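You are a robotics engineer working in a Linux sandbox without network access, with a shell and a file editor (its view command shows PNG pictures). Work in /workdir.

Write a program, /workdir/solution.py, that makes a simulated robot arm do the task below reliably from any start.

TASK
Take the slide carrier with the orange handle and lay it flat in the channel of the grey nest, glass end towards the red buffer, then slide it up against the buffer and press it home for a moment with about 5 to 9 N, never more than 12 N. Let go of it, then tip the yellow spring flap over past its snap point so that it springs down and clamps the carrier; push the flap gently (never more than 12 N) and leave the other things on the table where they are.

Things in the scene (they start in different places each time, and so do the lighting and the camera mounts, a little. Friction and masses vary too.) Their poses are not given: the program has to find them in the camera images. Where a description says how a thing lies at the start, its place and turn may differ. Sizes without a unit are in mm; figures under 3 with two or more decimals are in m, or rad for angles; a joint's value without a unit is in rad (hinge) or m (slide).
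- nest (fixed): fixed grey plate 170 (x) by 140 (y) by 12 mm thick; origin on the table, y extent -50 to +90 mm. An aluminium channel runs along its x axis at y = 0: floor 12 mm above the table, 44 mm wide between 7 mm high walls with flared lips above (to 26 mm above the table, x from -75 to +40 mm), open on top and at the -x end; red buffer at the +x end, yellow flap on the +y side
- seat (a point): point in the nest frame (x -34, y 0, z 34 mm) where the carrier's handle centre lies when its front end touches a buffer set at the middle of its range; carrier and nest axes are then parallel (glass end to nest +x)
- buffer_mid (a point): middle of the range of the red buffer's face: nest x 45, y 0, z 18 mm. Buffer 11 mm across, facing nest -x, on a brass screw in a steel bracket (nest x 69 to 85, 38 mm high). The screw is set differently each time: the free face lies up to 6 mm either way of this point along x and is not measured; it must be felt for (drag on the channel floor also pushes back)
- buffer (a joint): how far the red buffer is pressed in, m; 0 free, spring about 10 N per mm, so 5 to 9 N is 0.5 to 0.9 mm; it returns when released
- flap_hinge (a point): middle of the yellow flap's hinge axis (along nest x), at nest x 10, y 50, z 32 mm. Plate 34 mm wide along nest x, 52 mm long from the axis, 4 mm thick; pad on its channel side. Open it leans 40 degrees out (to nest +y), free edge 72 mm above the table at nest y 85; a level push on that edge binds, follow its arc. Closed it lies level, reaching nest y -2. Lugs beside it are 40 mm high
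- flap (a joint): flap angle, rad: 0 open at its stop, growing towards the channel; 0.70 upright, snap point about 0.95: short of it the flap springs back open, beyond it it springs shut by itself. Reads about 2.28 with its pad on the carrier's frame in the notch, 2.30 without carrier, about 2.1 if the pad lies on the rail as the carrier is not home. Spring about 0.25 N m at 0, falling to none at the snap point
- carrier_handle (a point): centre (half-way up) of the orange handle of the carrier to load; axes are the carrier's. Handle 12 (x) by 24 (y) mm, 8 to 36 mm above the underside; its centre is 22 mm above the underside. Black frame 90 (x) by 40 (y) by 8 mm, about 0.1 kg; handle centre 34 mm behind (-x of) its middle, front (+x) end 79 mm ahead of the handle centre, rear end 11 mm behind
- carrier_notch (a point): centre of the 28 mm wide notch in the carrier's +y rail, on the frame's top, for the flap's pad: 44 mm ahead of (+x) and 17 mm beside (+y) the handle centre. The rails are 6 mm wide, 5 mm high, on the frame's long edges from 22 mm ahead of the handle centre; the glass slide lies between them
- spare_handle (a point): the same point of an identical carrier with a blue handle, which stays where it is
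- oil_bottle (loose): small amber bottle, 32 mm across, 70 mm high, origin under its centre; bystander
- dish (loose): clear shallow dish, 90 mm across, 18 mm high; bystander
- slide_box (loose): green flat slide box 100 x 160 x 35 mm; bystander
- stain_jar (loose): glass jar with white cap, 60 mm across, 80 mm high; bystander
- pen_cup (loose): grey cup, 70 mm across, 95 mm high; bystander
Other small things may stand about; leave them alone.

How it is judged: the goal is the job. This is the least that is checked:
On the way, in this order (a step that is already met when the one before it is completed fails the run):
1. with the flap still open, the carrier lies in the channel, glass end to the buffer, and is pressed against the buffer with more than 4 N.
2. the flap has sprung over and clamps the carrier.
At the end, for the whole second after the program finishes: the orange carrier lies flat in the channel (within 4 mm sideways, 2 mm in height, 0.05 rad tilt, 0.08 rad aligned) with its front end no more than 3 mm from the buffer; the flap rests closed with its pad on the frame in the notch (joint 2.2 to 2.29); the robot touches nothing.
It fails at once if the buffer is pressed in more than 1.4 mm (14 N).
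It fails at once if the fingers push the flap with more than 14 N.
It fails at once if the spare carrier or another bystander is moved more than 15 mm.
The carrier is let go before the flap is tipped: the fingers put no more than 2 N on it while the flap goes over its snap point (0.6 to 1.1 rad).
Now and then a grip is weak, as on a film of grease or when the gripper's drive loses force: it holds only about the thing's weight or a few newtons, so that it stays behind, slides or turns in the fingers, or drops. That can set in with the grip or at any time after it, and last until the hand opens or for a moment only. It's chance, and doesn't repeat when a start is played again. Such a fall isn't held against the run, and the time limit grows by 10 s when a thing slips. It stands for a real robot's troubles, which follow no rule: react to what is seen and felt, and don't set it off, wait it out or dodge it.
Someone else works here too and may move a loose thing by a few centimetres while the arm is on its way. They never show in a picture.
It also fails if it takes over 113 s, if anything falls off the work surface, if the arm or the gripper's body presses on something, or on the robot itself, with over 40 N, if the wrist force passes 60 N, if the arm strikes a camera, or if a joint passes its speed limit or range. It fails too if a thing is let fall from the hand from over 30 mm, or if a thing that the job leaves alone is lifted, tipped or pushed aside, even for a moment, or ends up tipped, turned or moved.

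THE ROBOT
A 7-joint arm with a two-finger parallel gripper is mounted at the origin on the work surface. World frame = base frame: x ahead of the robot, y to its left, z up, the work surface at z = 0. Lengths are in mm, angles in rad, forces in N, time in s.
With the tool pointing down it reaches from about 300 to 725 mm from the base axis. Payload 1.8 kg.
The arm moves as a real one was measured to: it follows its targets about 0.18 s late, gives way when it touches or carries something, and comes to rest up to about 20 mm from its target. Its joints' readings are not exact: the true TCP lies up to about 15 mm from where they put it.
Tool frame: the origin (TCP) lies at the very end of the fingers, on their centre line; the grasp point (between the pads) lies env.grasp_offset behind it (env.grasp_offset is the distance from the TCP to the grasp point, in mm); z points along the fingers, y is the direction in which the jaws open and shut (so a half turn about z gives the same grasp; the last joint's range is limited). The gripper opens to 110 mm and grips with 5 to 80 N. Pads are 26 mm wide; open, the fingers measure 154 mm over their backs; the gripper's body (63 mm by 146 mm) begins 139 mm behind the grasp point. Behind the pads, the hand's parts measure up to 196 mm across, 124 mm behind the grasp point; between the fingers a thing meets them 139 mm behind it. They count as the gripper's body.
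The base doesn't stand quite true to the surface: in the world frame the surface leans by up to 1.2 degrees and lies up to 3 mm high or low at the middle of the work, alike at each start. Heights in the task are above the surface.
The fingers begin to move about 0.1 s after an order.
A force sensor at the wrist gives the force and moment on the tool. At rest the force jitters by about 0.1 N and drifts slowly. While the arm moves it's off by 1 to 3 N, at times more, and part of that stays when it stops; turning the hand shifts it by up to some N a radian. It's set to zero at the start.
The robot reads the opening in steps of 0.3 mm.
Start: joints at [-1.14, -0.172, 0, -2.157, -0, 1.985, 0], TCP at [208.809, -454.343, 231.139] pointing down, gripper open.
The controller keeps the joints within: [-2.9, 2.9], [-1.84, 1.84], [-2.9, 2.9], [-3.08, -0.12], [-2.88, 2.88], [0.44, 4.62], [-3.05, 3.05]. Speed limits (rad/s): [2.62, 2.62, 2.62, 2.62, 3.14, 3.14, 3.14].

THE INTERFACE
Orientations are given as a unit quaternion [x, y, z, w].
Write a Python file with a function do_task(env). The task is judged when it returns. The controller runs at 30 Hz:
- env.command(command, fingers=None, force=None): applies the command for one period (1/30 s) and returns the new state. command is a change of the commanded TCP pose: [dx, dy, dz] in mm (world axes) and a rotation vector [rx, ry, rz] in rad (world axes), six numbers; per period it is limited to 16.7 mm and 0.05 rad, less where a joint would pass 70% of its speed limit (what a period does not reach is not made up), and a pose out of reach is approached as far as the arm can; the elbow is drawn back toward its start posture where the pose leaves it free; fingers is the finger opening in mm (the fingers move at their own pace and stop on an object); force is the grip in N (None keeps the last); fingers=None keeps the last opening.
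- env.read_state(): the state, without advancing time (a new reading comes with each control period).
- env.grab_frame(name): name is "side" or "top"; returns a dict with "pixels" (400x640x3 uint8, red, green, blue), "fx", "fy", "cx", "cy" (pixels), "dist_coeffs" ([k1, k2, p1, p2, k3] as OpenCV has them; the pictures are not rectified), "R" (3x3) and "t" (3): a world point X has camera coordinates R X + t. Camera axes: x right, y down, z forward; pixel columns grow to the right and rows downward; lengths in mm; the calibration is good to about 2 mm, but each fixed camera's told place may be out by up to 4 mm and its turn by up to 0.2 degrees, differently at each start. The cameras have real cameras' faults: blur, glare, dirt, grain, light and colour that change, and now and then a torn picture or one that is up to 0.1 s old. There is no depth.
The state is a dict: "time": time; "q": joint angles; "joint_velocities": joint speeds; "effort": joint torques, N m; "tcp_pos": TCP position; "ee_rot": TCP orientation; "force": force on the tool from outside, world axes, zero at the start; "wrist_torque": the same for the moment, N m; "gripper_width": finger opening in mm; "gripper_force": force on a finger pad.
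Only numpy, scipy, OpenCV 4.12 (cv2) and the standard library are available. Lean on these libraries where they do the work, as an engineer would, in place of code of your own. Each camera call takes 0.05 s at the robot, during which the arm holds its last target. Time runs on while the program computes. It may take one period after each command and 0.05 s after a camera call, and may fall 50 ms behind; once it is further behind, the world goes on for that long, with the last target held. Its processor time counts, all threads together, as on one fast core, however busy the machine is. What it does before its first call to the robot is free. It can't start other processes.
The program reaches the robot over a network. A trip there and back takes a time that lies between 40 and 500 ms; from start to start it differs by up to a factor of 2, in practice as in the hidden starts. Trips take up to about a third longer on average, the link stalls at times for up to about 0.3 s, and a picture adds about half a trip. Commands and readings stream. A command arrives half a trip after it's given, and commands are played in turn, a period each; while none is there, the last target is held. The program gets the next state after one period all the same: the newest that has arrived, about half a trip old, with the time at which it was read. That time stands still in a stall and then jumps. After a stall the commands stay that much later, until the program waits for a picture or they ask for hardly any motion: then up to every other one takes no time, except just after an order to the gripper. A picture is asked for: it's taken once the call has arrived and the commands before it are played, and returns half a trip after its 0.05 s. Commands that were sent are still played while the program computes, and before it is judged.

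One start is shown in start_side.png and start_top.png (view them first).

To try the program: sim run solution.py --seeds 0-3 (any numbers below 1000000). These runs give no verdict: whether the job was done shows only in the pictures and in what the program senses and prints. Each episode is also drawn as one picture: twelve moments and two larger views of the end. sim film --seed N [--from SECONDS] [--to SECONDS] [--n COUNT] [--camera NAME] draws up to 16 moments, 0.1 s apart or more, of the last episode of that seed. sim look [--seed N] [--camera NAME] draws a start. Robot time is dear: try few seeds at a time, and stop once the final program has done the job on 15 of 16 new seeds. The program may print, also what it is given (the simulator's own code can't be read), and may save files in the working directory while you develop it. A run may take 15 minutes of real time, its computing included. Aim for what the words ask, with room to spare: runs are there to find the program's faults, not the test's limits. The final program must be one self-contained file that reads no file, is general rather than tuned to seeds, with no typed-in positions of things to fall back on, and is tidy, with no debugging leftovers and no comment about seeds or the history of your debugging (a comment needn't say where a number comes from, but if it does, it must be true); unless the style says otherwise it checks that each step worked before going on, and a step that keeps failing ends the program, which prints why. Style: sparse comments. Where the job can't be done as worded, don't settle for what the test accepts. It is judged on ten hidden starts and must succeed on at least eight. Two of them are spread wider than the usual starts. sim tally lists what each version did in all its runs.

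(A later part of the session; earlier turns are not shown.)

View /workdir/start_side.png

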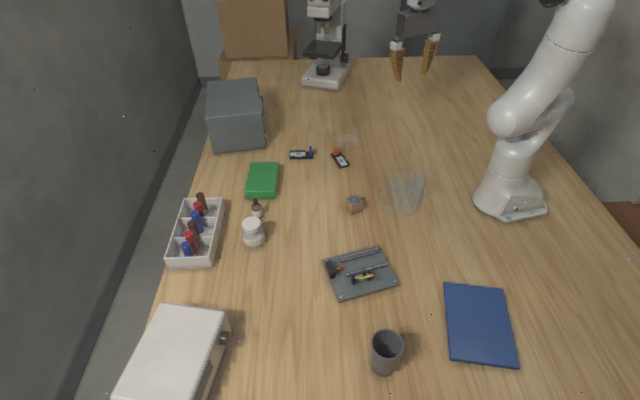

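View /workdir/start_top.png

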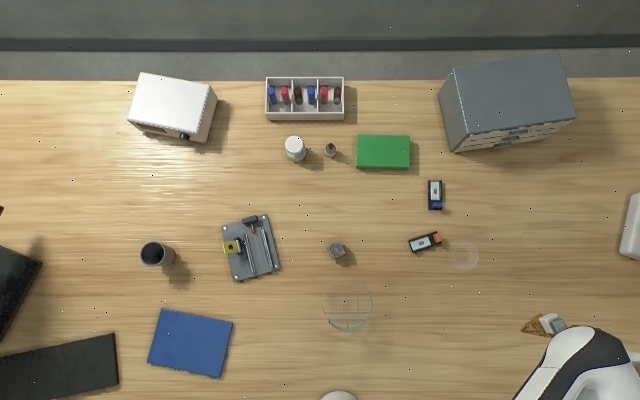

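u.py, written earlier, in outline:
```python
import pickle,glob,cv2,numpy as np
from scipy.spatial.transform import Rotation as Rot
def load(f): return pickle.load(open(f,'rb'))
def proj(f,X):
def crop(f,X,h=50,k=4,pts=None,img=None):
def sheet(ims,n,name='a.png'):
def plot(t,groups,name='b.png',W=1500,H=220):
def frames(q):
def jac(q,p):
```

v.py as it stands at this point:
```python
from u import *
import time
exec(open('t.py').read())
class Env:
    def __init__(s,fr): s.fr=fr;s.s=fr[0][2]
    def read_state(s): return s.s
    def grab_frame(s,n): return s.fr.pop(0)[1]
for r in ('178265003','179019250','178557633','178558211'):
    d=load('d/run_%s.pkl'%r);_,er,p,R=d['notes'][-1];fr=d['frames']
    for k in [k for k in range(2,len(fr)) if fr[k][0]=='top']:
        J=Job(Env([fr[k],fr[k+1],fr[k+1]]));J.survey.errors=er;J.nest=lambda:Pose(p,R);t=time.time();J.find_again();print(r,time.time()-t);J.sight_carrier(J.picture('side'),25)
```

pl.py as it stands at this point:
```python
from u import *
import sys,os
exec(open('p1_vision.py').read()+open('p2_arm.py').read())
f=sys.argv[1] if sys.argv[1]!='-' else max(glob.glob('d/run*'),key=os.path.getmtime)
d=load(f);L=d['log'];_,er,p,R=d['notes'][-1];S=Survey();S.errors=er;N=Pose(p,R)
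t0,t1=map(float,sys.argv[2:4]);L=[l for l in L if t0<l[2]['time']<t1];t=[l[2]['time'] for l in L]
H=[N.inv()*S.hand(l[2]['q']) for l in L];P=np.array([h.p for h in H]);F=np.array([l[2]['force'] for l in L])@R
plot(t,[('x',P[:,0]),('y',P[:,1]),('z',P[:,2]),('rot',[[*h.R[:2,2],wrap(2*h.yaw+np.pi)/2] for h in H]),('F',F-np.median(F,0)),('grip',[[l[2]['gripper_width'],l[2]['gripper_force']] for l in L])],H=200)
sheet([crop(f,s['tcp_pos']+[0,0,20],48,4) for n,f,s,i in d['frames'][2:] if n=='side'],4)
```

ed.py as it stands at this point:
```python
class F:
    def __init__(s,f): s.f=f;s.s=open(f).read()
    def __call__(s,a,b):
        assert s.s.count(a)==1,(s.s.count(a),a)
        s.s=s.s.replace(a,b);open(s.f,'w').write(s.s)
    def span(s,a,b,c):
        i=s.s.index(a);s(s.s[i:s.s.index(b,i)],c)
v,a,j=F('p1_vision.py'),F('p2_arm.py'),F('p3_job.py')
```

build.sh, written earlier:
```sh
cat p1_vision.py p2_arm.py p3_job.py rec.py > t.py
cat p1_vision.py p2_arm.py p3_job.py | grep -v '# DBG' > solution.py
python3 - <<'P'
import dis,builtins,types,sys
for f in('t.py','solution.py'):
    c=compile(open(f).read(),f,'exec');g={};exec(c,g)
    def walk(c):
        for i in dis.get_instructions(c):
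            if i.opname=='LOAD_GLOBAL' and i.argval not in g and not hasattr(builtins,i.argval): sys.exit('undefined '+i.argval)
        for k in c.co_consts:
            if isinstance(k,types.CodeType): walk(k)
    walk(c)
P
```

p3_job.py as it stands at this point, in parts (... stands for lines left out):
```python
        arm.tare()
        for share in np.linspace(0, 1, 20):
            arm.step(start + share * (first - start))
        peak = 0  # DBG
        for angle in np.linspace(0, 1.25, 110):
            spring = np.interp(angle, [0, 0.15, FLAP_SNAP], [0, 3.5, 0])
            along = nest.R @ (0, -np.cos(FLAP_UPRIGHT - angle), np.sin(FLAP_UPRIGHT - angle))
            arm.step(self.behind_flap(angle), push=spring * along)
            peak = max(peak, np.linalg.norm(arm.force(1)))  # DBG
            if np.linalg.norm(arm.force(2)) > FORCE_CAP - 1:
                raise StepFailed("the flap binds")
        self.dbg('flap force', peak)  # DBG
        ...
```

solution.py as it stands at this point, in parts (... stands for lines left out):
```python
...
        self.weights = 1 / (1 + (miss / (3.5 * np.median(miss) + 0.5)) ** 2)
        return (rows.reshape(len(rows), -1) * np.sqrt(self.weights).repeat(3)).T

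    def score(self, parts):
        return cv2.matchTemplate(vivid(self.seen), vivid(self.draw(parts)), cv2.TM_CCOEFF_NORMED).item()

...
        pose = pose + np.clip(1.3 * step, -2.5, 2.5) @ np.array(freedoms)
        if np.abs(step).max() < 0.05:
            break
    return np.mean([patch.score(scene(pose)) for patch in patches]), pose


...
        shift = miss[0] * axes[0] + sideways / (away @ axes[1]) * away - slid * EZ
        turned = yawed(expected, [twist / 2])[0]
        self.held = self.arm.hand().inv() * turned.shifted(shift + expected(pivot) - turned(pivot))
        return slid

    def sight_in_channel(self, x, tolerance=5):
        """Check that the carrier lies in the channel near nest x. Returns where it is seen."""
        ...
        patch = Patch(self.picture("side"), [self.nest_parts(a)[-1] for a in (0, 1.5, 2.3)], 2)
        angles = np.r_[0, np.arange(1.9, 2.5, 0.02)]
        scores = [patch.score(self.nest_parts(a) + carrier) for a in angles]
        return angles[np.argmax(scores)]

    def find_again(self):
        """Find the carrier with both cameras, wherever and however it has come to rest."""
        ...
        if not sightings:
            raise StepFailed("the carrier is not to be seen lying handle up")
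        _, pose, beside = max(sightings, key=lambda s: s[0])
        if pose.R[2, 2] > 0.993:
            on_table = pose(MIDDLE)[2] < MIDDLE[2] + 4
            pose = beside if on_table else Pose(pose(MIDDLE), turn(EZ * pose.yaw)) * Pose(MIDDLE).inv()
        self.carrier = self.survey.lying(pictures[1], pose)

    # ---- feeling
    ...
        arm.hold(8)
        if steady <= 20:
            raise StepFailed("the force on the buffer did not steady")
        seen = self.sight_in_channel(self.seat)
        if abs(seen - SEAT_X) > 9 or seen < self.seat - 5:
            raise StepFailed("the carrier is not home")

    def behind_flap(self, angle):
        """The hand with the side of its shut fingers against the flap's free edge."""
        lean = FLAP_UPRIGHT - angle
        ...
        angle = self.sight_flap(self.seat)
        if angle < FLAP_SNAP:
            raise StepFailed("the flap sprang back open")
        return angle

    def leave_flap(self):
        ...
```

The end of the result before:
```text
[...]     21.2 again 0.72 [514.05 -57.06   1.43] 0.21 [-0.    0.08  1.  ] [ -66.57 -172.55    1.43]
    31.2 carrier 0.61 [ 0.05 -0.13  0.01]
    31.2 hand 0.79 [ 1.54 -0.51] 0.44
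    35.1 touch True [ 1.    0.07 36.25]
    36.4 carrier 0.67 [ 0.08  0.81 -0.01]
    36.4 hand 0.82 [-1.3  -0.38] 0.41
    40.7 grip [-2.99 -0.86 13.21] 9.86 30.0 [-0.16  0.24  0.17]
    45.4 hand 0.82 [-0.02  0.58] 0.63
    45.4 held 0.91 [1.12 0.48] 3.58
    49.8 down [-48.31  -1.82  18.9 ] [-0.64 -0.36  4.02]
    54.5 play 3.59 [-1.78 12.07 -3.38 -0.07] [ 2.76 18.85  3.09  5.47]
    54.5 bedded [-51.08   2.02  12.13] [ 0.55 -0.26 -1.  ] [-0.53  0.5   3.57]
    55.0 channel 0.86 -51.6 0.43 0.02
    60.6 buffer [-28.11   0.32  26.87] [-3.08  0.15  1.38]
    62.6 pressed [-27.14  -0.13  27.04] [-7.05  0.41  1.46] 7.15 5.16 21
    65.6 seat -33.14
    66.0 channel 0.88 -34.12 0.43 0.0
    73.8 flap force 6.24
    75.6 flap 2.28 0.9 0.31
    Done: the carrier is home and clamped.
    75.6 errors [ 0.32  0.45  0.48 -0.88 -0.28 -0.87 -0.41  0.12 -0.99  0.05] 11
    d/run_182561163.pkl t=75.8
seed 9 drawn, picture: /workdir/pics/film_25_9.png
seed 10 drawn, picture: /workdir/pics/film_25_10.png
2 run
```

```bash
cd /workdir; cat > v.py <<'E'
from u import *
ims=[]
for r,p in (('182600518',(560,-90,0)),('182561163',(550,-50,0))):
    fr=load('d/run_%s.pkl'%r)['frames'];ims+=[crop(f,p,45,5) for n,f,s,i in [fr[0]]+fr[4:7]]
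sheet(ims,4)
E
python3 v.py; sim tally | tail -4;  python3 pl.py d/run_182600518.pkl 48 82; python3 v.py
```

View /workdir/a.png

View /workdir/b.png

```text
version 7, t.py: 5 runs, on seeds 4-8; peak wrist force 8 N, highest fall 0 mm, largest shift of a thing to be left alone 0 mm
version 8, ti.py: 4 runs, on seeds 0-2,5; peak wrist force 8 N, highest fall 60 mm, largest shift of a thing to be left alone 0 mm
version 9, ti.py: 3 runs, on seeds 2,9-10; peak wrist force 8 N, highest fall 76 mm, largest shift of a thing to be left alone 0 mm
The program as it stands hasn't run.
```

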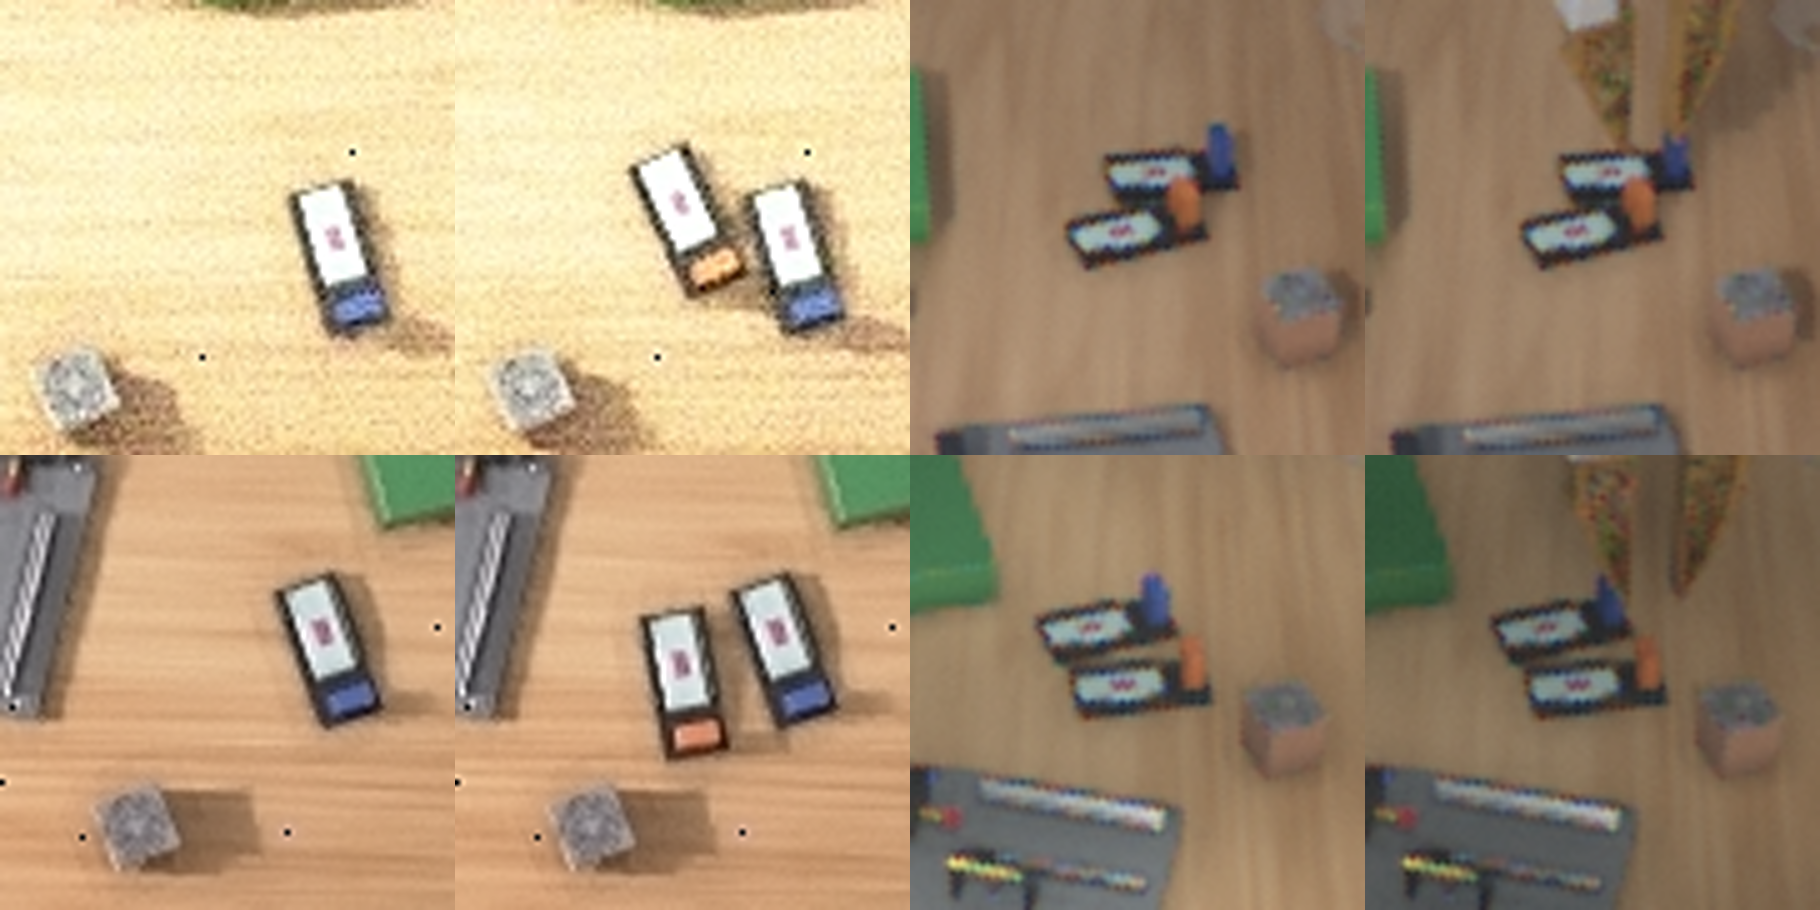

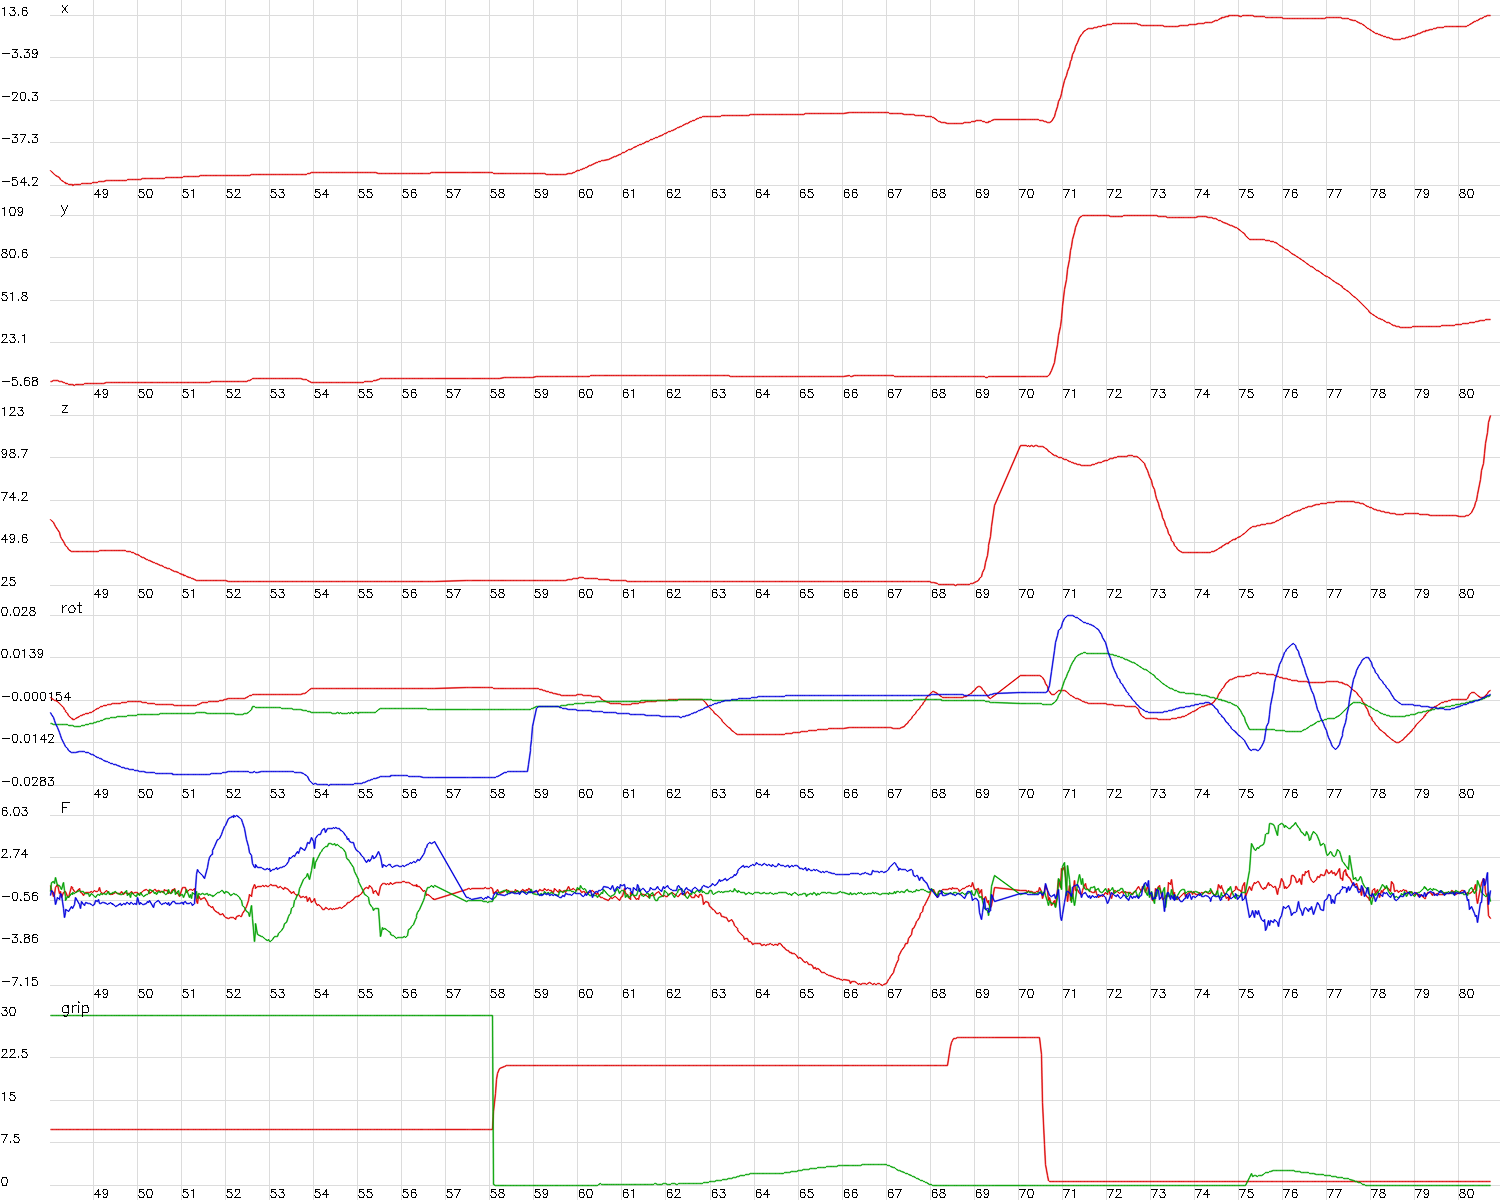

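```bash
cd /workdir; python3 - <<'E'
from ed import *
v.span("    def score(self, parts):","\n\ndef vivid",'''    def score(self, parts, around=None):
        """Correlation of drawing and picture, if wanted only on and just round some parts."""
        mask = None
        if around:
            mask = np.uint8(self.shrink(cv2.compare(self.labels(around), 0, cv2.CMP_GT)) > 5)
        return cv2.matchTemplate(vivid(self.seen), vivid(self.draw(parts)), cv2.TM_CCOEFF_NORMED,
                                 mask=mask).item()
''')
v("patch.score(scene(pose)) for","patch.score(scene(pose), placed(shape, pose)) for")
j.span("        if pose.R[2, 2] > 0.993:","        self.carrier = self.survey.lying(pictures[1]",'''        if pose.R[2, 2] > 0.98 and pose(MIDDLE)[2] < MIDDLE[2] + 3.5:  # on the table
            pose = beside
        elif pose.R[2, 2] > 0.993:  # level, on top of something
            pose = Pose(pose(MIDDLE), turn(EZ * pose.yaw)) * Pose(MIDDLE).inv()
''')
j("        seen = self.sight_in_channel(self.seat)\n","        seen = self.attempt(lambda: self.sight_in_channel(self.seat), tries=2)\n")
j('''            raise StepFailed("the carrier is not home")
''','''            raise StepFailed("the carrier is not home")
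        print(f"Pressed home with {felt:.1f} N; handle felt at nest x {self.seat:.1f}, seen at {seen:.1f}.")
''')
j("        peak = 0  # DBG\n","        peak = 0.0\n")
j("""            peak = max(peak, np.linalg.norm(arm.force(1)))  # DBG
            if np.linalg.norm(arm.force(2)) > FORCE_CAP - 1:""","""            peak = max(peak, np.linalg.norm(arm.force(2)))
            if peak > FORCE_CAP - 1:""")
j("        return angle\n",'''        print(f"Flap tipped with at most {peak:.1f} N; seen at {angle:.2f} rad.")\n        return angle\n''')
j("        return slid\n",'''        if slid > 2:
            print(f"The carrier has slid about {slid:.0f} mm in the fingers.")
        return slid
''')
E
sh build.sh; cat > v.py <<'E'
from u import *
import time
exec(open('t.py').read())
class Env:
    def __init__(s,fr): s.fr=fr;s.s=fr[0][2]
    def read_state(s): return s.s
    def grab_frame(s,n): x=s.fr.pop(0);s.s=x[2];return x[1]
for r in ('178265003','179019250','182600518','182561163'):
    d=load('d/run_%s.pkl'%r);_,er,p,R=d['notes'][-1];fr=d['frames']
    k=[k for k in range(2,len(fr)) if fr[k][0]=='top'][-1]
    J=Job(Env([fr[k],fr[k+1],fr[k+1]]));J.survey.errors=er;J.nest=lambda:Pose(p,R);print(r);J.find_again();J.sight_carrier(J.picture('side'),25)
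for r in ('171232027','173193629','173188446'):
    d=load('d/run_%s.pkl'%r);J=Job(Env(d['frames']));print(r);J.look_round()
    for _ in range(2): p=J.picture('side');J.sight_carrier(p,25);J.sight_hand(p,J.carrier())
    J.survey.errors=d['notes'][-1][1];J.choose_side();J.held=grip(J.side,13).inv();J.sight_held();J.sight_in_channel(-48);x=J.sight_in_channel(-34);J.sight_flap(x)
E
OMP_NUM_THREADS=1 python3 v.py; sed -n '/-- arm$/,$p' solution.py
```

```text
178265003
31.7 again 0.42 [ 562.28 -294.16    1.38] -0.01 [-0.02  0.02  1.  ] [ 162.87 -307.19    1.38]
31.7 again 0.79 [424.57  58.8   11.05] -0.28 [0.03 0.04 1.  ] [-55.23   2.62  11.05]
31.7 carrier 0.81 [ 0.86 -1.18  0.01]
179019250
46.1 again 0.62 [ 656.96 -318.91  -10.73] 3.11 [0.24 0.14 0.96] [ 187.99 -363.36  -10.73]
46.1 again 0.83 [464.67  76.15  13.89] -0.15 [0.03 0.01 1.  ] [-56.51   1.71  13.89]
46.1 carrier 0.85 [ 0.27 -0.36  0.01]
182600518
25.0 again 0.82 [ 525.61 -106.6     2.37] 0.4 [-0.01  0.13  0.99] [-102.73 -232.9     2.37]
25.0 carrier 0.77 [-0.11  0.04 -0.  ]
182561163
21.2 again 0.9 [514.36 -56.15   0.96] 0.21 [-0.01  0.09  1.  ] [ -66.42 -172.58    0.96]
21.2 carrier 0.89 [-0.07 -0.17  0.  ]
171232027
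0.6 nest [  0.72 630.58 128.27   0.27] [  0.7  632.06 122.48   0.26]
0.6 carrier [   0.88  624.17 -189.6    -1.38] [   0.83  626.17 -191.62   -1.37]
7.1 carrier 0.82 [-0.02  0.04 -0.  ]
7.1 hand 0.8 [  4.84 -10.97] 2.22
12.2 carrier 0.74 [-0.08 -2.36 -0.  ]
12.2 hand 0.83 [0.22 0.06] 0.02
19.9 hand 0.4 [0.04 0.05] 0.31
19.9 held 0.74 [ 0.65 -3.23] -1.97
30.5 channel 0.67 -48.29 0.77 0.02
40.5 channel 0.8 -35.02 0.5 0.02
51.0 flap 2.24 0.82 0.37
173193629
0.8 nest [  0.69 519.11  66.11  -0.14] [  0.84 520.68  67.93  -0.14]
0.8 carrier [   0.89  529.15 -193.72   -0.85] [   0.9   532.56 -188.16   -0.85]
7.5 carrier 0.9 [ 0.27 -0.59  0.  ]
7.5 hand 0.86 [ 4.12 -6.93] 2.04
13.0 carrier 0.88 [ 0.23  0.11 -0.01]
13.0 hand 0.84 [ 0.64 -0.53] 1.02
20.9 hand 0.83 [0.01 0.19] 1.87
20.9 held 0.9 [ 2.02 -0.87] 0.08
29.5 channel 0.81 -46.41 -1.4 -0.0
39.3 channel 0.85 -38.12 0.39 -0.02
49.2 flap 2.26 0.88 0.32
173188446
0.7 nest [  0.63 559.03  75.42  -0.26] [  0.78 563.03  79.82  -0.25]
0.7 carrier [   0.89  517.65 -189.78    0.23] [   0.93  523.41 -179.96    0.2 ]
7.7 carrier 0.95 [-0.33  0.56 -0.  ]
7.7 hand 0.83 [ 5.07 -7.42] 3.35
12.8 carrier 0.94 [ 0.49 -1.19  0.02]
12.8 hand 0.8 [ 0.36 -0.73] -1.06
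20.7 hand 0.77 [0.28 0.52] 0.6
20.7 held 0.92 [-0.02 -0.63] 0.03
29.5 channel 0.8 -46.73 -1.14 0.03
39.9 channel 0.82 -32.29 -1.72 -0.0
50.0 flap 2.28 0.88 0.26
# ---------------------------------------------------------------- arm

class Arm:
    """Makes the true hand follow a path in the table frame.

    Joint friction and wanted forces are fed forward through the arm's stiffness;
    what remains is trimmed from the delayed readings.
    """
    JOINT_SPRINGS = np.diag([40, 30, 50, 25, 35, 25, 10]) * 1e3
    FLANGE_SPRINGS = np.diag([0.4] * 3 + [15e3] * 3)
    FRICTION = 0.75 * np.array([750, 1150, 650, 900, 450, 550, 500])
    REVERSAL = np.array([1, 0.8, 1, 1, 2, 2, 3]) * 1e-3
    ELBOW_PULL = 0.011
    TRIM_GAIN = 0.09
    BLOCKED = 12
    LEVER = np.array([1, 1, 1, 150, 150, 150])

    def __init__(self, env, survey):
        self.env, self.survey = env, survey
        self.state = env.read_state()
        self.rest = np.array(self.state["q"])
        self.path = self.sent = self.reading()
        self.trim, self.skew, self.direction = np.zeros(6), np.zeros(6), np.zeros(7)
        self.past = deque([(self.path, self.trim)] * 60, 60)
        self.forces = deque([self.state["force"]], 30)
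        self.zero = np.zeros(3)
        self.lag, self.fresh = 14, True

    def reading(self):
        return Pose(self.state["tcp_pos"], Rotation.from_quat(self.state["ee_rot"]).as_matrix())

    def hand(self):
        return self.survey.hand(self.state["q"])

    def force(self, samples=3):
        return np.mean(list(self.forces)[-samples:], 0) - self.zero

    def tare(self):
        self.zero = self.zero + self.force(12)

    def step(self, path=None, push=(0, 0, 0), soft=(), trimmed=True, **gripper):
        """One period. Errors along the `soft` directions are left alone."""
        path = path or self.path
        reading, hand = self.reading(), self.hand()
        before = self.path + (self.trim + self.skew)
        self.skew = self.skew + 0.25 * (reading - hand - self.skew)

        window = [self.past[-i] for i in range(self.lag - 2, self.lag + 8, 2)]
        error = min((p - hand for p, _ in window), key=lambda e: np.linalg.norm(e * self.LEVER))
        travel = np.linalg.norm((window[0][0] - window[-1][0]) * self.LEVER)
        change = error + self.past[-self.lag][1] - self.trim - self.skew
        load = np.linalg.norm(self.force())
        if load > self.BLOCKED and change[:3] @ self.force() < 0:
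            trimmed = False
        for axis in soft:
            change[:3] -= axis * (axis @ change[:3])
        change = np.clip(change, -6 / self.LEVER, 6 / self.LEVER)
        if trimmed and self.fresh:
            self.trim = self.trim + self.TRIM_GAIN * change / (1 + (travel / 20) ** 2)
        aim = path + (self.trim + self.skew)

        joints = joint_poses(self.state["q"])
        tip, flange = jacobian(joints, reading.p), jacobian(joints, (joints[-1] * FLANGE).p)
        drift = self.ELBOW_PULL * (self.rest - self.state["q"])
        motion = drift + np.linalg.pinv(tip) @ (aim - before - tip @ drift)
        self.direction = np.clip(self.direction + motion / self.REVERSAL, -1, 1)
        springs = self.JOINT_SPRINGS + flange.T @ self.FLANGE_SPRINGS @ flange
        lead = tip @ np.linalg.solve(springs, self.FRICTION * self.direction + tip[:3].T @ push)

        command = aim + lead - self.sent
        command /= max(1, np.linalg.norm(command[:3]) / 16, np.linalg.norm(command[3:]) / 0.048)
        self.sent, self.path = self.sent + command, path
        self.past.append((path, self.trim + self.skew))
        stamp, self.state = self.state["time"], self.env.command(command, **gripper)
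        self.fresh = self.state["time"] > stamp
        if self.fresh:
            self.forces.append(self.state["force"])

    def hold(self, periods, **options):
        for _ in range(periods):
            self.step(**options)

    def jaws(self, opening, **options):
        """Work the fingers and wait until they stand still."""
        widths = []
        for _ in range(2 * RATE):
            self.step(fingers=opening, **options)
            if self.fresh:
                widths.append(self.state["gripper_width"])
            stopped = len(widths) > self.lag + 3 and np.ptp(widths[-5:]) < 0.4
            if stopped or abs(self.state["gripper_width"] - opening) < 1:
                return

    def catch_up(self):
        """After a picture, every command has been played."""
        self.state = self.env.read_state()
        self.past.extend([self.past[-1]] * len(self.past))

    def wrist_angle(self, pose):
        """Roughly the last joint's angle with the tool pointing down in this pose."""
        return wrap(np.arctan2(pose.p[1], pose.p[0]) - pose.yaw)

    def move(self, goal, speed=220, watch=None):
        start = self.path
        spin = wrap(goal.yaw - start.yaw)
        spin -= 2 * np.pi * np.rint((self.wrist_angle(goal) - self.state["q"][6] + spin) / (2 * np.pi))
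        rest = goal + np.r_[0, 0, 0, 0, 0, -spin] - start
        length = np.linalg.norm(rest[:3])
        seconds = max(length / speed, np.sqrt(length) / 14, (abs(spin) + np.linalg.norm(rest[3:])) / 0.85)
        for t in np.linspace(0, np.pi, int(seconds * RATE) + 3)[1:]:
            share = (1 - np.cos(t)) / 2
            self.step(start + share * rest + np.r_[0, 0, 0, 0, 0, share * spin])
            if watch:
                watch()

    def settle(self, tolerance=1.2, patience=2.0, watch=None):
        good = 0
        for i in range(self.lag + int(patience * RATE)):
            self.step()
            if watch:
                watch()
            error = (self.path - self.hand()) * [1, 1, 1, 90, 90, 90]
            good = good + 1 if np.abs(error).max() < tolerance else 0
            if good >= 4 and i >= self.lag:
                return
        if np.abs(error).max() > 8:
            raise StepFailed("the arm does not get to its target")

    def feel(self, direction, distance, speed, threshold, soft=(), watch=None):
        """Creep along until something keeps pushing back. Returns whether it did."""
        stride, soft = speed / RATE, [direction, *soft]
        for i in range(int(distance / stride) + self.lag):
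            self.step(self.path.shifted(direction * stride * (i * stride < distance)), soft=soft)
            if watch:
                watch()
            if -self.force() @ direction > threshold:
                self.hold(6, soft=soft)
                if -self.force() @ direction > 0.8 * threshold:
                    return True
        return False

    def relax(self, *directions):
        """Take the load off by bringing the path to where the hand was stopped."""
        gap = self.hand().p - self.path.p
        for _ in range(3):
            self.step(self.path.shifted(sum(d * (d @ gap) for d in directions) / 3), soft=directions)


# ---------------------------------------------------------------- the job

HANDLE_THICKNESS, HANDLE_TOP = 12, 36
MIDDLE = (40, 0, 8)  # of the carrier, as the cameras see it
GRIP_HEIGHT, GRIP_FORCE = 13, 30
PROBE_OPENING, PUSH_OPENING, CLEAR_OPENING = 8, 21, 32
FLOOR, LIP_TOP, SEAT_X, LAY_X = 12, 25, -34, -51
CARRY_HEIGHT, TRAVEL_HEIGHT = 100, 130
PRESS_FORCE, FORCE_CAP = 7.2, 10
FLAP_UPRIGHT, FLAP_SNAP, FLAP_CLAMPED = 0.70, 0.95, 2.15
LAST_RETRY_TIME = 105


def grip(side, height):
    """The hand in the carrier's frame, jaws on the handle's broad faces."""
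    return Pose(EZ * height, turn(EZ * side * np.pi / 2) @ turn(EX * np.pi))


class Job:
    def __init__(self, env):
        self.env = env
        self.survey = Survey()
        self.arm = Arm(env, self.survey)
        self.home = self.arm.path
        self.side = 1
        self.nest = self.carrier = None  # functions giving their poses
        self.held = None  # the carrier in the hand's frame
        self.seat = None  # nest x of the handle when home
        self.empty = None  # the side view without the hand in it


    def attempt(self, step, recover=None, tries=3):
        for left in reversed(range(tries)):
            try:
                return step()
            except StepFailed as failure:
                if not left or self.arm.state["time"] > LAST_RETRY_TIME:
                    raise
                print(f"Trying again: {failure}")
            if recover:
                recover()

    def run(self):
        self.attempt(self.look_round)
        self.attempt(self.load, self.start_over, tries=4)
        if self.attempt(self.tip_flap, self.leave_flap) < FLAP_CLAMPED:
            raise StepFailed("the flap has sprung over, but its pad is not down in the notch")

    # ---- seeing

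    def picture(self, name):
        frame = self.env.grab_frame(name)
        self.arm.catch_up()
        self.survey.told[name] = Pose(frame["t"], frame["R"]).inv()
        return Picture(name, frame, self.survey.camera(name))

    def hand_parts(self):
        return placed(hand_shape(self.arm.state["gripper_width"]), self.arm.hand())

    def nest_parts(self, flap=0.0):
        return placed(nest_shape(flap), self.nest())

    def look_round(self):
        top = self.picture("top")
        asked = self.arm.state["time"]
        self.empty = self.picture("side")
        trip = (self.arm.state["time"] - asked - 0.05) / 1.5
        self.arm.lag = int(np.clip((trip + 0.2) * RATE, 8, 24))
        pictures = [top, self.empty]
        found = {"nest": find(pictures, nest_shape(), shadow=0.9),
                 "carrier": find(pictures, carrier_shape(), orange_handle)}
        for name, ((top_score, one), (side_score, other)) in found.items():
            gap = one - other
            if min(top_score, side_score) < 0.4 or np.linalg.norm(gap[:2]) > 30 or abs(gap[5]) > 0.15:
                raise StepFailed(f"the {name} is not to be seen")
        nest, carrier = [[self.survey.lying(p, pose) for p, (_, pose) in zip(pictures, hits)]
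                         for hits in found.values()]
        self.survey.saw_twice(*nest)
        self.survey.saw_twice(*carrier)
        self.survey.solve()
        self.nest, self.carrier = nest[1], carrier[1]

    def sight_hand(self, picture, carrier):
        shape = placed(hand_shape(self.arm.state["gripper_width"]), KNUCKLES.inv())
        expected = self.arm.hand() * KNUCKLES
        axes = picture.across(expected.p)
        _, rough = search(picture, shape, [expected], 9, empty=self.empty)[0]
        rough = expected.shifted(axes.T @ axes @ (rough.p - expected.p))
        score, seen = refine([picture], shape, rough, slides(axes) + turns([np.cross(*axes)], 0.012),
                             placed(carrier_shape(), carrier), self.empty)
        if score < 0.3:
            raise StepFailed("the hand is not to be seen")
        self.survey.saw_hand(self.arm.state["q"], picture, seen)
        self.survey.solve()

    def sight_carrier(self, picture, reach):
        """Look for the carrier near its last place. Returns how far it has moved."""
        expected = self.carrier()
        on_nest = (np.abs((self.nest().inv() * expected)(MIDDLE)[:2] - (0, 20)) < (85, 70)).all()
        hits = search(picture, carrier_shape(), yawed(expected, np.linspace(-0.6, 0.6, 7)), reach,
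                      count=2, ground=GREY if on_nest else WOOD)
        _, rough = max(hits, key=lambda hit: hit[0] + orange_handle(picture, hit[1]) / 2)
        score, seen = refine([picture], carrier_shape(), rough, ON_TABLE,
                             self.hand_parts() + self.nest_parts())
        if score < 0.58 or not orange_handle(picture, seen):
            raise StepFailed("the carrier is not where it was")
        self.carrier = self.survey.lying(picture, seen)
        return np.linalg.norm(seen.p - expected.p)

    def sight_held(self):
        """Update where the carrier sits in the hand. Returns how far it has slid down."""
        picture = self.picture("side")
        self.still_held()
        expected = self.arm.hand() * self.held
        axes = picture.across(expected.p)
        _, rough = search(picture, carrier_shape(), [expected], 9, empty=self.empty)[0]
        rough = expected.shifted(axes.T @ axes @ (rough.p - expected.p))
        score, seen = refine([picture], carrier_shape(), rough, slides(axes) + turns([EZ]),
                             self.hand_parts(), self.empty)
        if score < 0.5:
            raise StepFailed("the carrier is not to be seen in the hand")
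        self.sight_hand(picture, seen)
        seen, expected = self.survey.camera("side") * picture.view * seen, self.arm.hand() * self.held
        twist, pivot = (seen - expected)[5], MIDDLE
        if abs(twist) > 0.045:  # flat pads allow no such turn: the glass end droops
            twist, pivot = 0, (0, 0, 8)
        miss = axes @ (seen(pivot) - expected(pivot))

        # Lower and nearer look alike; only what is too much for a sideways error is a slip.
        away = np.cross(EZ, axes[0])
        sideways = max(miss[1], -3)
        slid = (sideways - miss[1]) / axes[1, 2]
        shift = miss[0] * axes[0] + sideways / (away @ axes[1]) * away - slid * EZ
        turned = yawed(expected, [twist / 2])[0]
        self.held = self.arm.hand().inv() * turned.shifted(shift + expected(pivot) - turned(pivot))
        if slid > 2:
            print(f"The carrier has slid about {slid:.0f} mm in the fingers.")
        return slid

    def sight_in_channel(self, x, tolerance=5):
        """Check that the carrier lies in the channel near nest x. Returns where it is seen."""
        picture, nest = self.picture("side"), self.nest()
        _, rough = search(picture, carrier_shape(), [nest * Pose((x, 0, FLOOR))], 8, empty=self.empty)[0]
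        score, seen = refine([picture], carrier_shape(), rough, ON_TABLE,
                             self.hand_parts() + self.nest_parts())
        at = nest.inv() * seen
        if score < 0.5 or abs(at(MIDDLE)[1]) > tolerance or abs(at.yaw) > 0.09:
            raise StepFailed("the carrier does not lie flat in the channel")
        return at.p[0]

    def sight_flap(self, x):
        """The flap angle that explains the side view best."""
        carrier = placed(carrier_shape(), self.nest() * Pose((x, 0, FLOOR)))
        patch = Patch(self.picture("side"), [self.nest_parts(a)[-1] for a in (0, 1.5, 2.3)], 2)
        angles = np.r_[0, np.arange(1.9, 2.5, 0.02)]
        scores = [patch.score(self.nest_parts(a) + carrier) for a in angles]
        return angles[np.argmax(scores)]

    def find_again(self):
        """Find the carrier with both cameras, wherever and however it has come to rest."""
        pictures = [self.picture("top"), self.picture("side")]
        sightings = []
        for ground in (WOOD, GREY):
            (_, above), (_, beside) = find(pictures, carrier_shape(), orange_handle, ground=ground)
            lift = triangulate(pictures, [above(MIDDLE), beside(MIDDLE)]) - above(MIDDLE)
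            score, pose = refine(pictures, carrier_shape(), above.shifted(lift),
                                 slides(np.eye(3)) + turns(np.eye(3), 0.04), self.nest_parts(), rounds=12)
            if score > 0.62 and pose.R[2, 2] > 0.7 and orange_handle(pictures[0], pose):
                sightings.append((score, pose, beside))
                if score > 0.75:
                    break
        if not sightings:
            raise StepFailed("the carrier is not to be seen lying handle up")
        _, pose, beside = max(sightings, key=lambda s: s[0])
        if pose.R[2, 2] > 0.98 and pose(MIDDLE)[2] < MIDDLE[2] + 3.5:  # on the table
            pose = beside
        elif pose.R[2, 2] > 0.993:  # level, on top of something
            pose = Pose(pose(MIDDLE), turn(EZ * pose.yaw)) * Pose(MIDDLE).inv()
        self.carrier = self.survey.lying(pictures[1], pose)

    # ---- feeling

    def no_bump(self):
        if self.arm.force(5)[2] > 5:
            raise StepFailed("the hand met something on its way down")

    def still_held(self):
        if self.arm.state["gripper_width"] < HANDLE_THICKNESS / 2:
            self.held = None
            raise StepFailed("the carrier slipped out of the fingers")

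    # ---- doing

    def rise(self, height=TRAVEL_HEIGHT):
        if self.arm.path.p[2] < height - 1:
            self.arm.move(self.arm.path.shifted(EZ * (height - self.arm.path.p[2])), 110)

    def load(self):
        self.hover()
        self.probe()
        self.grasp()
        self.carry()
        self.attempt(self.lay, self.still_held)
        self.press()

    def let_go(self):
        arm = self.arm
        if self.held is not None:
            arm.hold(arm.lag + 12)
            arm.tare()
            arm.feel(-EZ, (arm.hand() * self.held).p[2] + 10, 15, 3)
            arm.relax(EZ)
            self.held = None
        arm.jaws(CLEAR_OPENING, trimmed=False)
        self.rise()

    def start_over(self):
        self.let_go()
        here, home = self.arm.path, self.home.p
        swing = np.arctan2(home[1], home[0]) - np.arctan2(here.p[1], here.p[0])
        self.arm.move(Pose(home, turn(EZ * swing) @ here.R), 260)
        self.arm.hold(6)
        self.attempt(self.find_again, tries=2)

    def choose_side(self):
        """The way round the hand that keeps the last joint furthest from its limits."""
        def strain(side):
            there = self.arm.wrist_angle(self.nest() * grip(side, 0))
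            here = there + wrap(self.arm.wrist_angle(self.carrier() * grip(side, 0)) - there)
            return max(abs(here), abs(there))
        self.side = min((1, -1), key=strain)

    def hover(self):
        arm = self.arm
        self.choose_side()
        arm.step(fingers=CLEAR_OPENING, force=GRIP_FORCE)
        out_of_sight = EY * 40 * min(0, np.sin(self.carrier().yaw))
        above = (self.carrier() * grip(self.side, 80)).shifted(out_of_sight)
        arm.move(above.shifted(50 * EZ))
        arm.move(above)
        arm.settle(3)
        picture = self.picture("side")
        self.sight_carrier(picture, 25)
        self.sight_hand(picture, self.carrier())

    def probe(self):
        """One camera leaves depth open; touching the top of the handle settles it."""
        arm = self.arm
        for _ in range(3):
            up = self.carrier().R[:, 2]
            arm.step(fingers=PROBE_OPENING)
            arm.move(self.carrier() * grip(self.side, HANDLE_TOP + 17))
            arm.settle(2.5)
            arm.tare()
            met = arm.feel(-up, 32, 12, 1.8)
            q, top = arm.state["q"], self.carrier()(EZ * HANDLE_TOP)[2]
            arm.relax(up)
            arm.move(arm.path.shifted(up * (8 if met else 32)))
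            arm.jaws(CLEAR_OPENING)
            picture = self.picture("side")
            if self.sight_carrier(picture, 20) < 10 and met:
                self.survey.touched(q, top, 0.5 if top < HANDLE_TOP + 1 else 2)
                self.sight_hand(picture, self.carrier())
                return
            self.rise(top + 17)
        raise StepFailed("the handle is not under the fingers")

    def grasp(self):
        arm = self.arm
        handle = self.carrier() * Pose(-2 * EX)  # closing jaws must never drive it into the buffer
        arm.move(handle * grip(self.side, HANDLE_TOP + 6))
        arm.settle(3)
        arm.tare()
        arm.move(handle * grip(self.side, GRIP_HEIGHT), 25, self.no_bump)
        arm.settle(watch=self.no_bump)

        offset = (self.carrier().inv() * arm.hand()).p
        arm.jaws(0, trimmed=False)
        if abs(arm.state["gripper_width"] - HANDLE_THICKNESS) > 3.5:
            raise StepFailed("the fingers did not close on the handle")
        self.held = grip(self.side, offset[2]).shifted(EY * offset[1]).inv()

    def over_channel(self, height):
        return self.nest() * Pose((LAY_X, 0, height)) * self.held.inv()

    def carry(self):
        arm = self.arm
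        arm.move(arm.path.shifted(EZ * (CARRY_HEIGHT - self.carrier().p[2])), 90, self.still_held)
        arm.move(self.over_channel(CARRY_HEIGHT), 180, self.still_held)

    def lay(self):
        arm = self.arm
        arm.move(self.over_channel(50), 80, self.still_held)
        arm.settle(3, watch=self.still_held)
        slid = self.sight_held()
        arm.move(self.over_channel(32), 40, self.still_held)
        arm.settle(1.5, watch=self.still_held)
        arm.tare()
        sideways = self.nest().R[:, 1]
        if not arm.feel(-EZ, 36, 11, 2.5, [sideways], self.still_held):
            raise StepFailed("the channel was not met")
        between_walls = self.bed_in(sideways)
        q, at = arm.state["q"], self.nest().inv() * arm.hand() * self.held
        arm.relax(EZ, sideways)
        above_carrier = self.survey.hand(q).p[2] - at.p[2]
        if at.p[2] > FLOOR + 8 and slid < 2:
            self.survey.touched(q, LIP_TOP + above_carrier, 4)
            raise StepFailed("the carrier rests on a lip of the channel")
        self.sight_in_channel(at.p[0], 5 if between_walls else 3.2)
        if between_walls and slid < 2 and abs(at.p[2] - FLOOR) < 5:
            self.survey.touched(q, FLOOR + above_carrier, 1.2)

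    def bed_in(self, sideways):
        """Work the carrier from side to side under a light load, as it can hang on a wall's top.

        Returns whether the walls held it in.
        """
        arm, track = self.arm, []
        for phase in np.r_[np.linspace(0, 3 * np.pi, 130), np.zeros(arm.lag)]:
            sink = np.clip(4 - arm.force()[2], -3, 3) * 0.8 / arm.lag * arm.fresh
            arm.step(arm.path.shifted(-EZ * sink), push=4.5 * np.sin(phase) * sideways, trimmed=False)
            self.still_held()
            track.append(arm.hand().p @ sideways)
        return np.ptp(track[len(track) // 3:]) < 7

    def press(self):
        """With the jaws eased, the rear finger pushes the carrier and the channel guides it."""
        arm = self.arm
        arm.jaws(PUSH_OPENING, trimmed=False)
        self.held = None
        self.survey.solve()
        nest = self.nest()
        ahead, play = nest.R[:, 0], (PUSH_OPENING - HANDLE_THICKNESS) / 2

        def hand_x():
            return (nest.inv() * arm.hand()).p[0]

        arm.move(nest * Pose((hand_x(), 0, FLOOR)) * grip(self.side, GRIP_HEIGHT + 2), 25)
        arm.settle(1.5)
        arm.tare()
        if not arm.feel(ahead, SEAT_X + 32 - hand_x(), 8, 2.2):
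            raise StepFailed("the buffer was not met")
        push, steady = 0.0, 0
        for _ in range(7 * RATE):
            # With one pad loaded, the gripper reports half the force on it.
            felt = max(-arm.force() @ ahead, 2 * arm.state["gripper_force"])
            if arm.fresh:
                push += np.clip(PRESS_FORCE - felt, -6, 3) * 0.5 / arm.lag
                steady = steady + 1 if abs(felt - PRESS_FORCE) < 1 else 0
            if steady > 20 or felt > FORCE_CAP:
                break
            arm.step(push=push * ahead, trimmed=False)
        self.seat = hand_x() - play - 1.5

        # Unload slowly, or the buffer throws the carrier back.
        back = self.seat + 2 - (nest.inv() * arm.path).p[0]
        for share in np.linspace(1, 0, 40):
            arm.step(arm.path.shifted(ahead * back / 40), push=push * share * ahead, trimmed=False)
        arm.hold(8, trimmed=False)
        arm.jaws(PUSH_OPENING + 5)
        self.rise(100)
        arm.hold(8)
        if steady <= 20:
            raise StepFailed("the force on the buffer did not steady")
        seen = self.attempt(lambda: self.sight_in_channel(self.seat), tries=2)
        if abs(seen - SEAT_X) > 9 or seen < self.seat - 5:
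            raise StepFailed("the carrier is not home")
        print(f"Pressed home with {felt:.1f} N; handle felt at nest x {self.seat:.1f}, seen at {seen:.1f}.")

    def behind_flap(self, angle):
        """The hand with the side of its shut fingers against the flap's free edge."""
        lean = FLAP_UPRIGHT - angle
        overlap = np.interp(angle, [0, FLAP_UPRIGHT], [19, 11])
        tips = (10, 50 + 52 * np.sin(lean) + 15, 32 + 52 * np.cos(lean) - overlap)
        return self.nest() * Pose(tips) * grip(self.side, 0)

    def tip_flap(self):
        arm, nest = self.arm, self.nest()
        first = self.behind_flap(0)
        start = first.shifted(nest.R @ (0, 9, -9))
        arm.step(fingers=0)
        arm.move(start.shifted(EZ * (100 - start.p[2])))
        arm.settle(4)
        arm.tare()
        arm.move(start, 50, self.no_bump)
        arm.settle(2, watch=self.no_bump)
        arm.tare()
        for share in np.linspace(0, 1, 20):
            arm.step(start + share * (first - start))
        peak = 0.0
        for angle in np.linspace(0, 1.25, 110):
            spring = np.interp(angle, [0, 0.15, FLAP_SNAP], [0, 3.5, 0])
            along = nest.R @ (0, -np.cos(FLAP_UPRIGHT - angle), np.sin(FLAP_UPRIGHT - angle))
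            arm.step(self.behind_flap(angle), push=spring * along)
            peak = max(peak, np.linalg.norm(arm.force(2)))
            if peak > FORCE_CAP - 1:
                raise StepFailed("the flap binds")
        arm.settle(3, patience=1)
        self.rise(150)
        arm.hold(8)
        angle = self.sight_flap(self.seat)
        if angle < FLAP_SNAP:
            raise StepFailed("the flap sprang back open")
        print(f"Flap tipped with at most {peak:.1f} N; seen at {angle:.2f} rad.")
        return angle

    def leave_flap(self):
        arm = self.arm
        if arm.path.p[2] < 100:
            arm.move(self.behind_flap(0).shifted(self.nest().R[:, 1] * 14), 30)
        self.rise()


def do_task(env):
    job = Job(env)
    try:
        job.run()
        print("Done: the carrier is home and clamped.")
    except StepFailed as failure:
        print(f"Stopped: {failure}")
        job.let_go()
```

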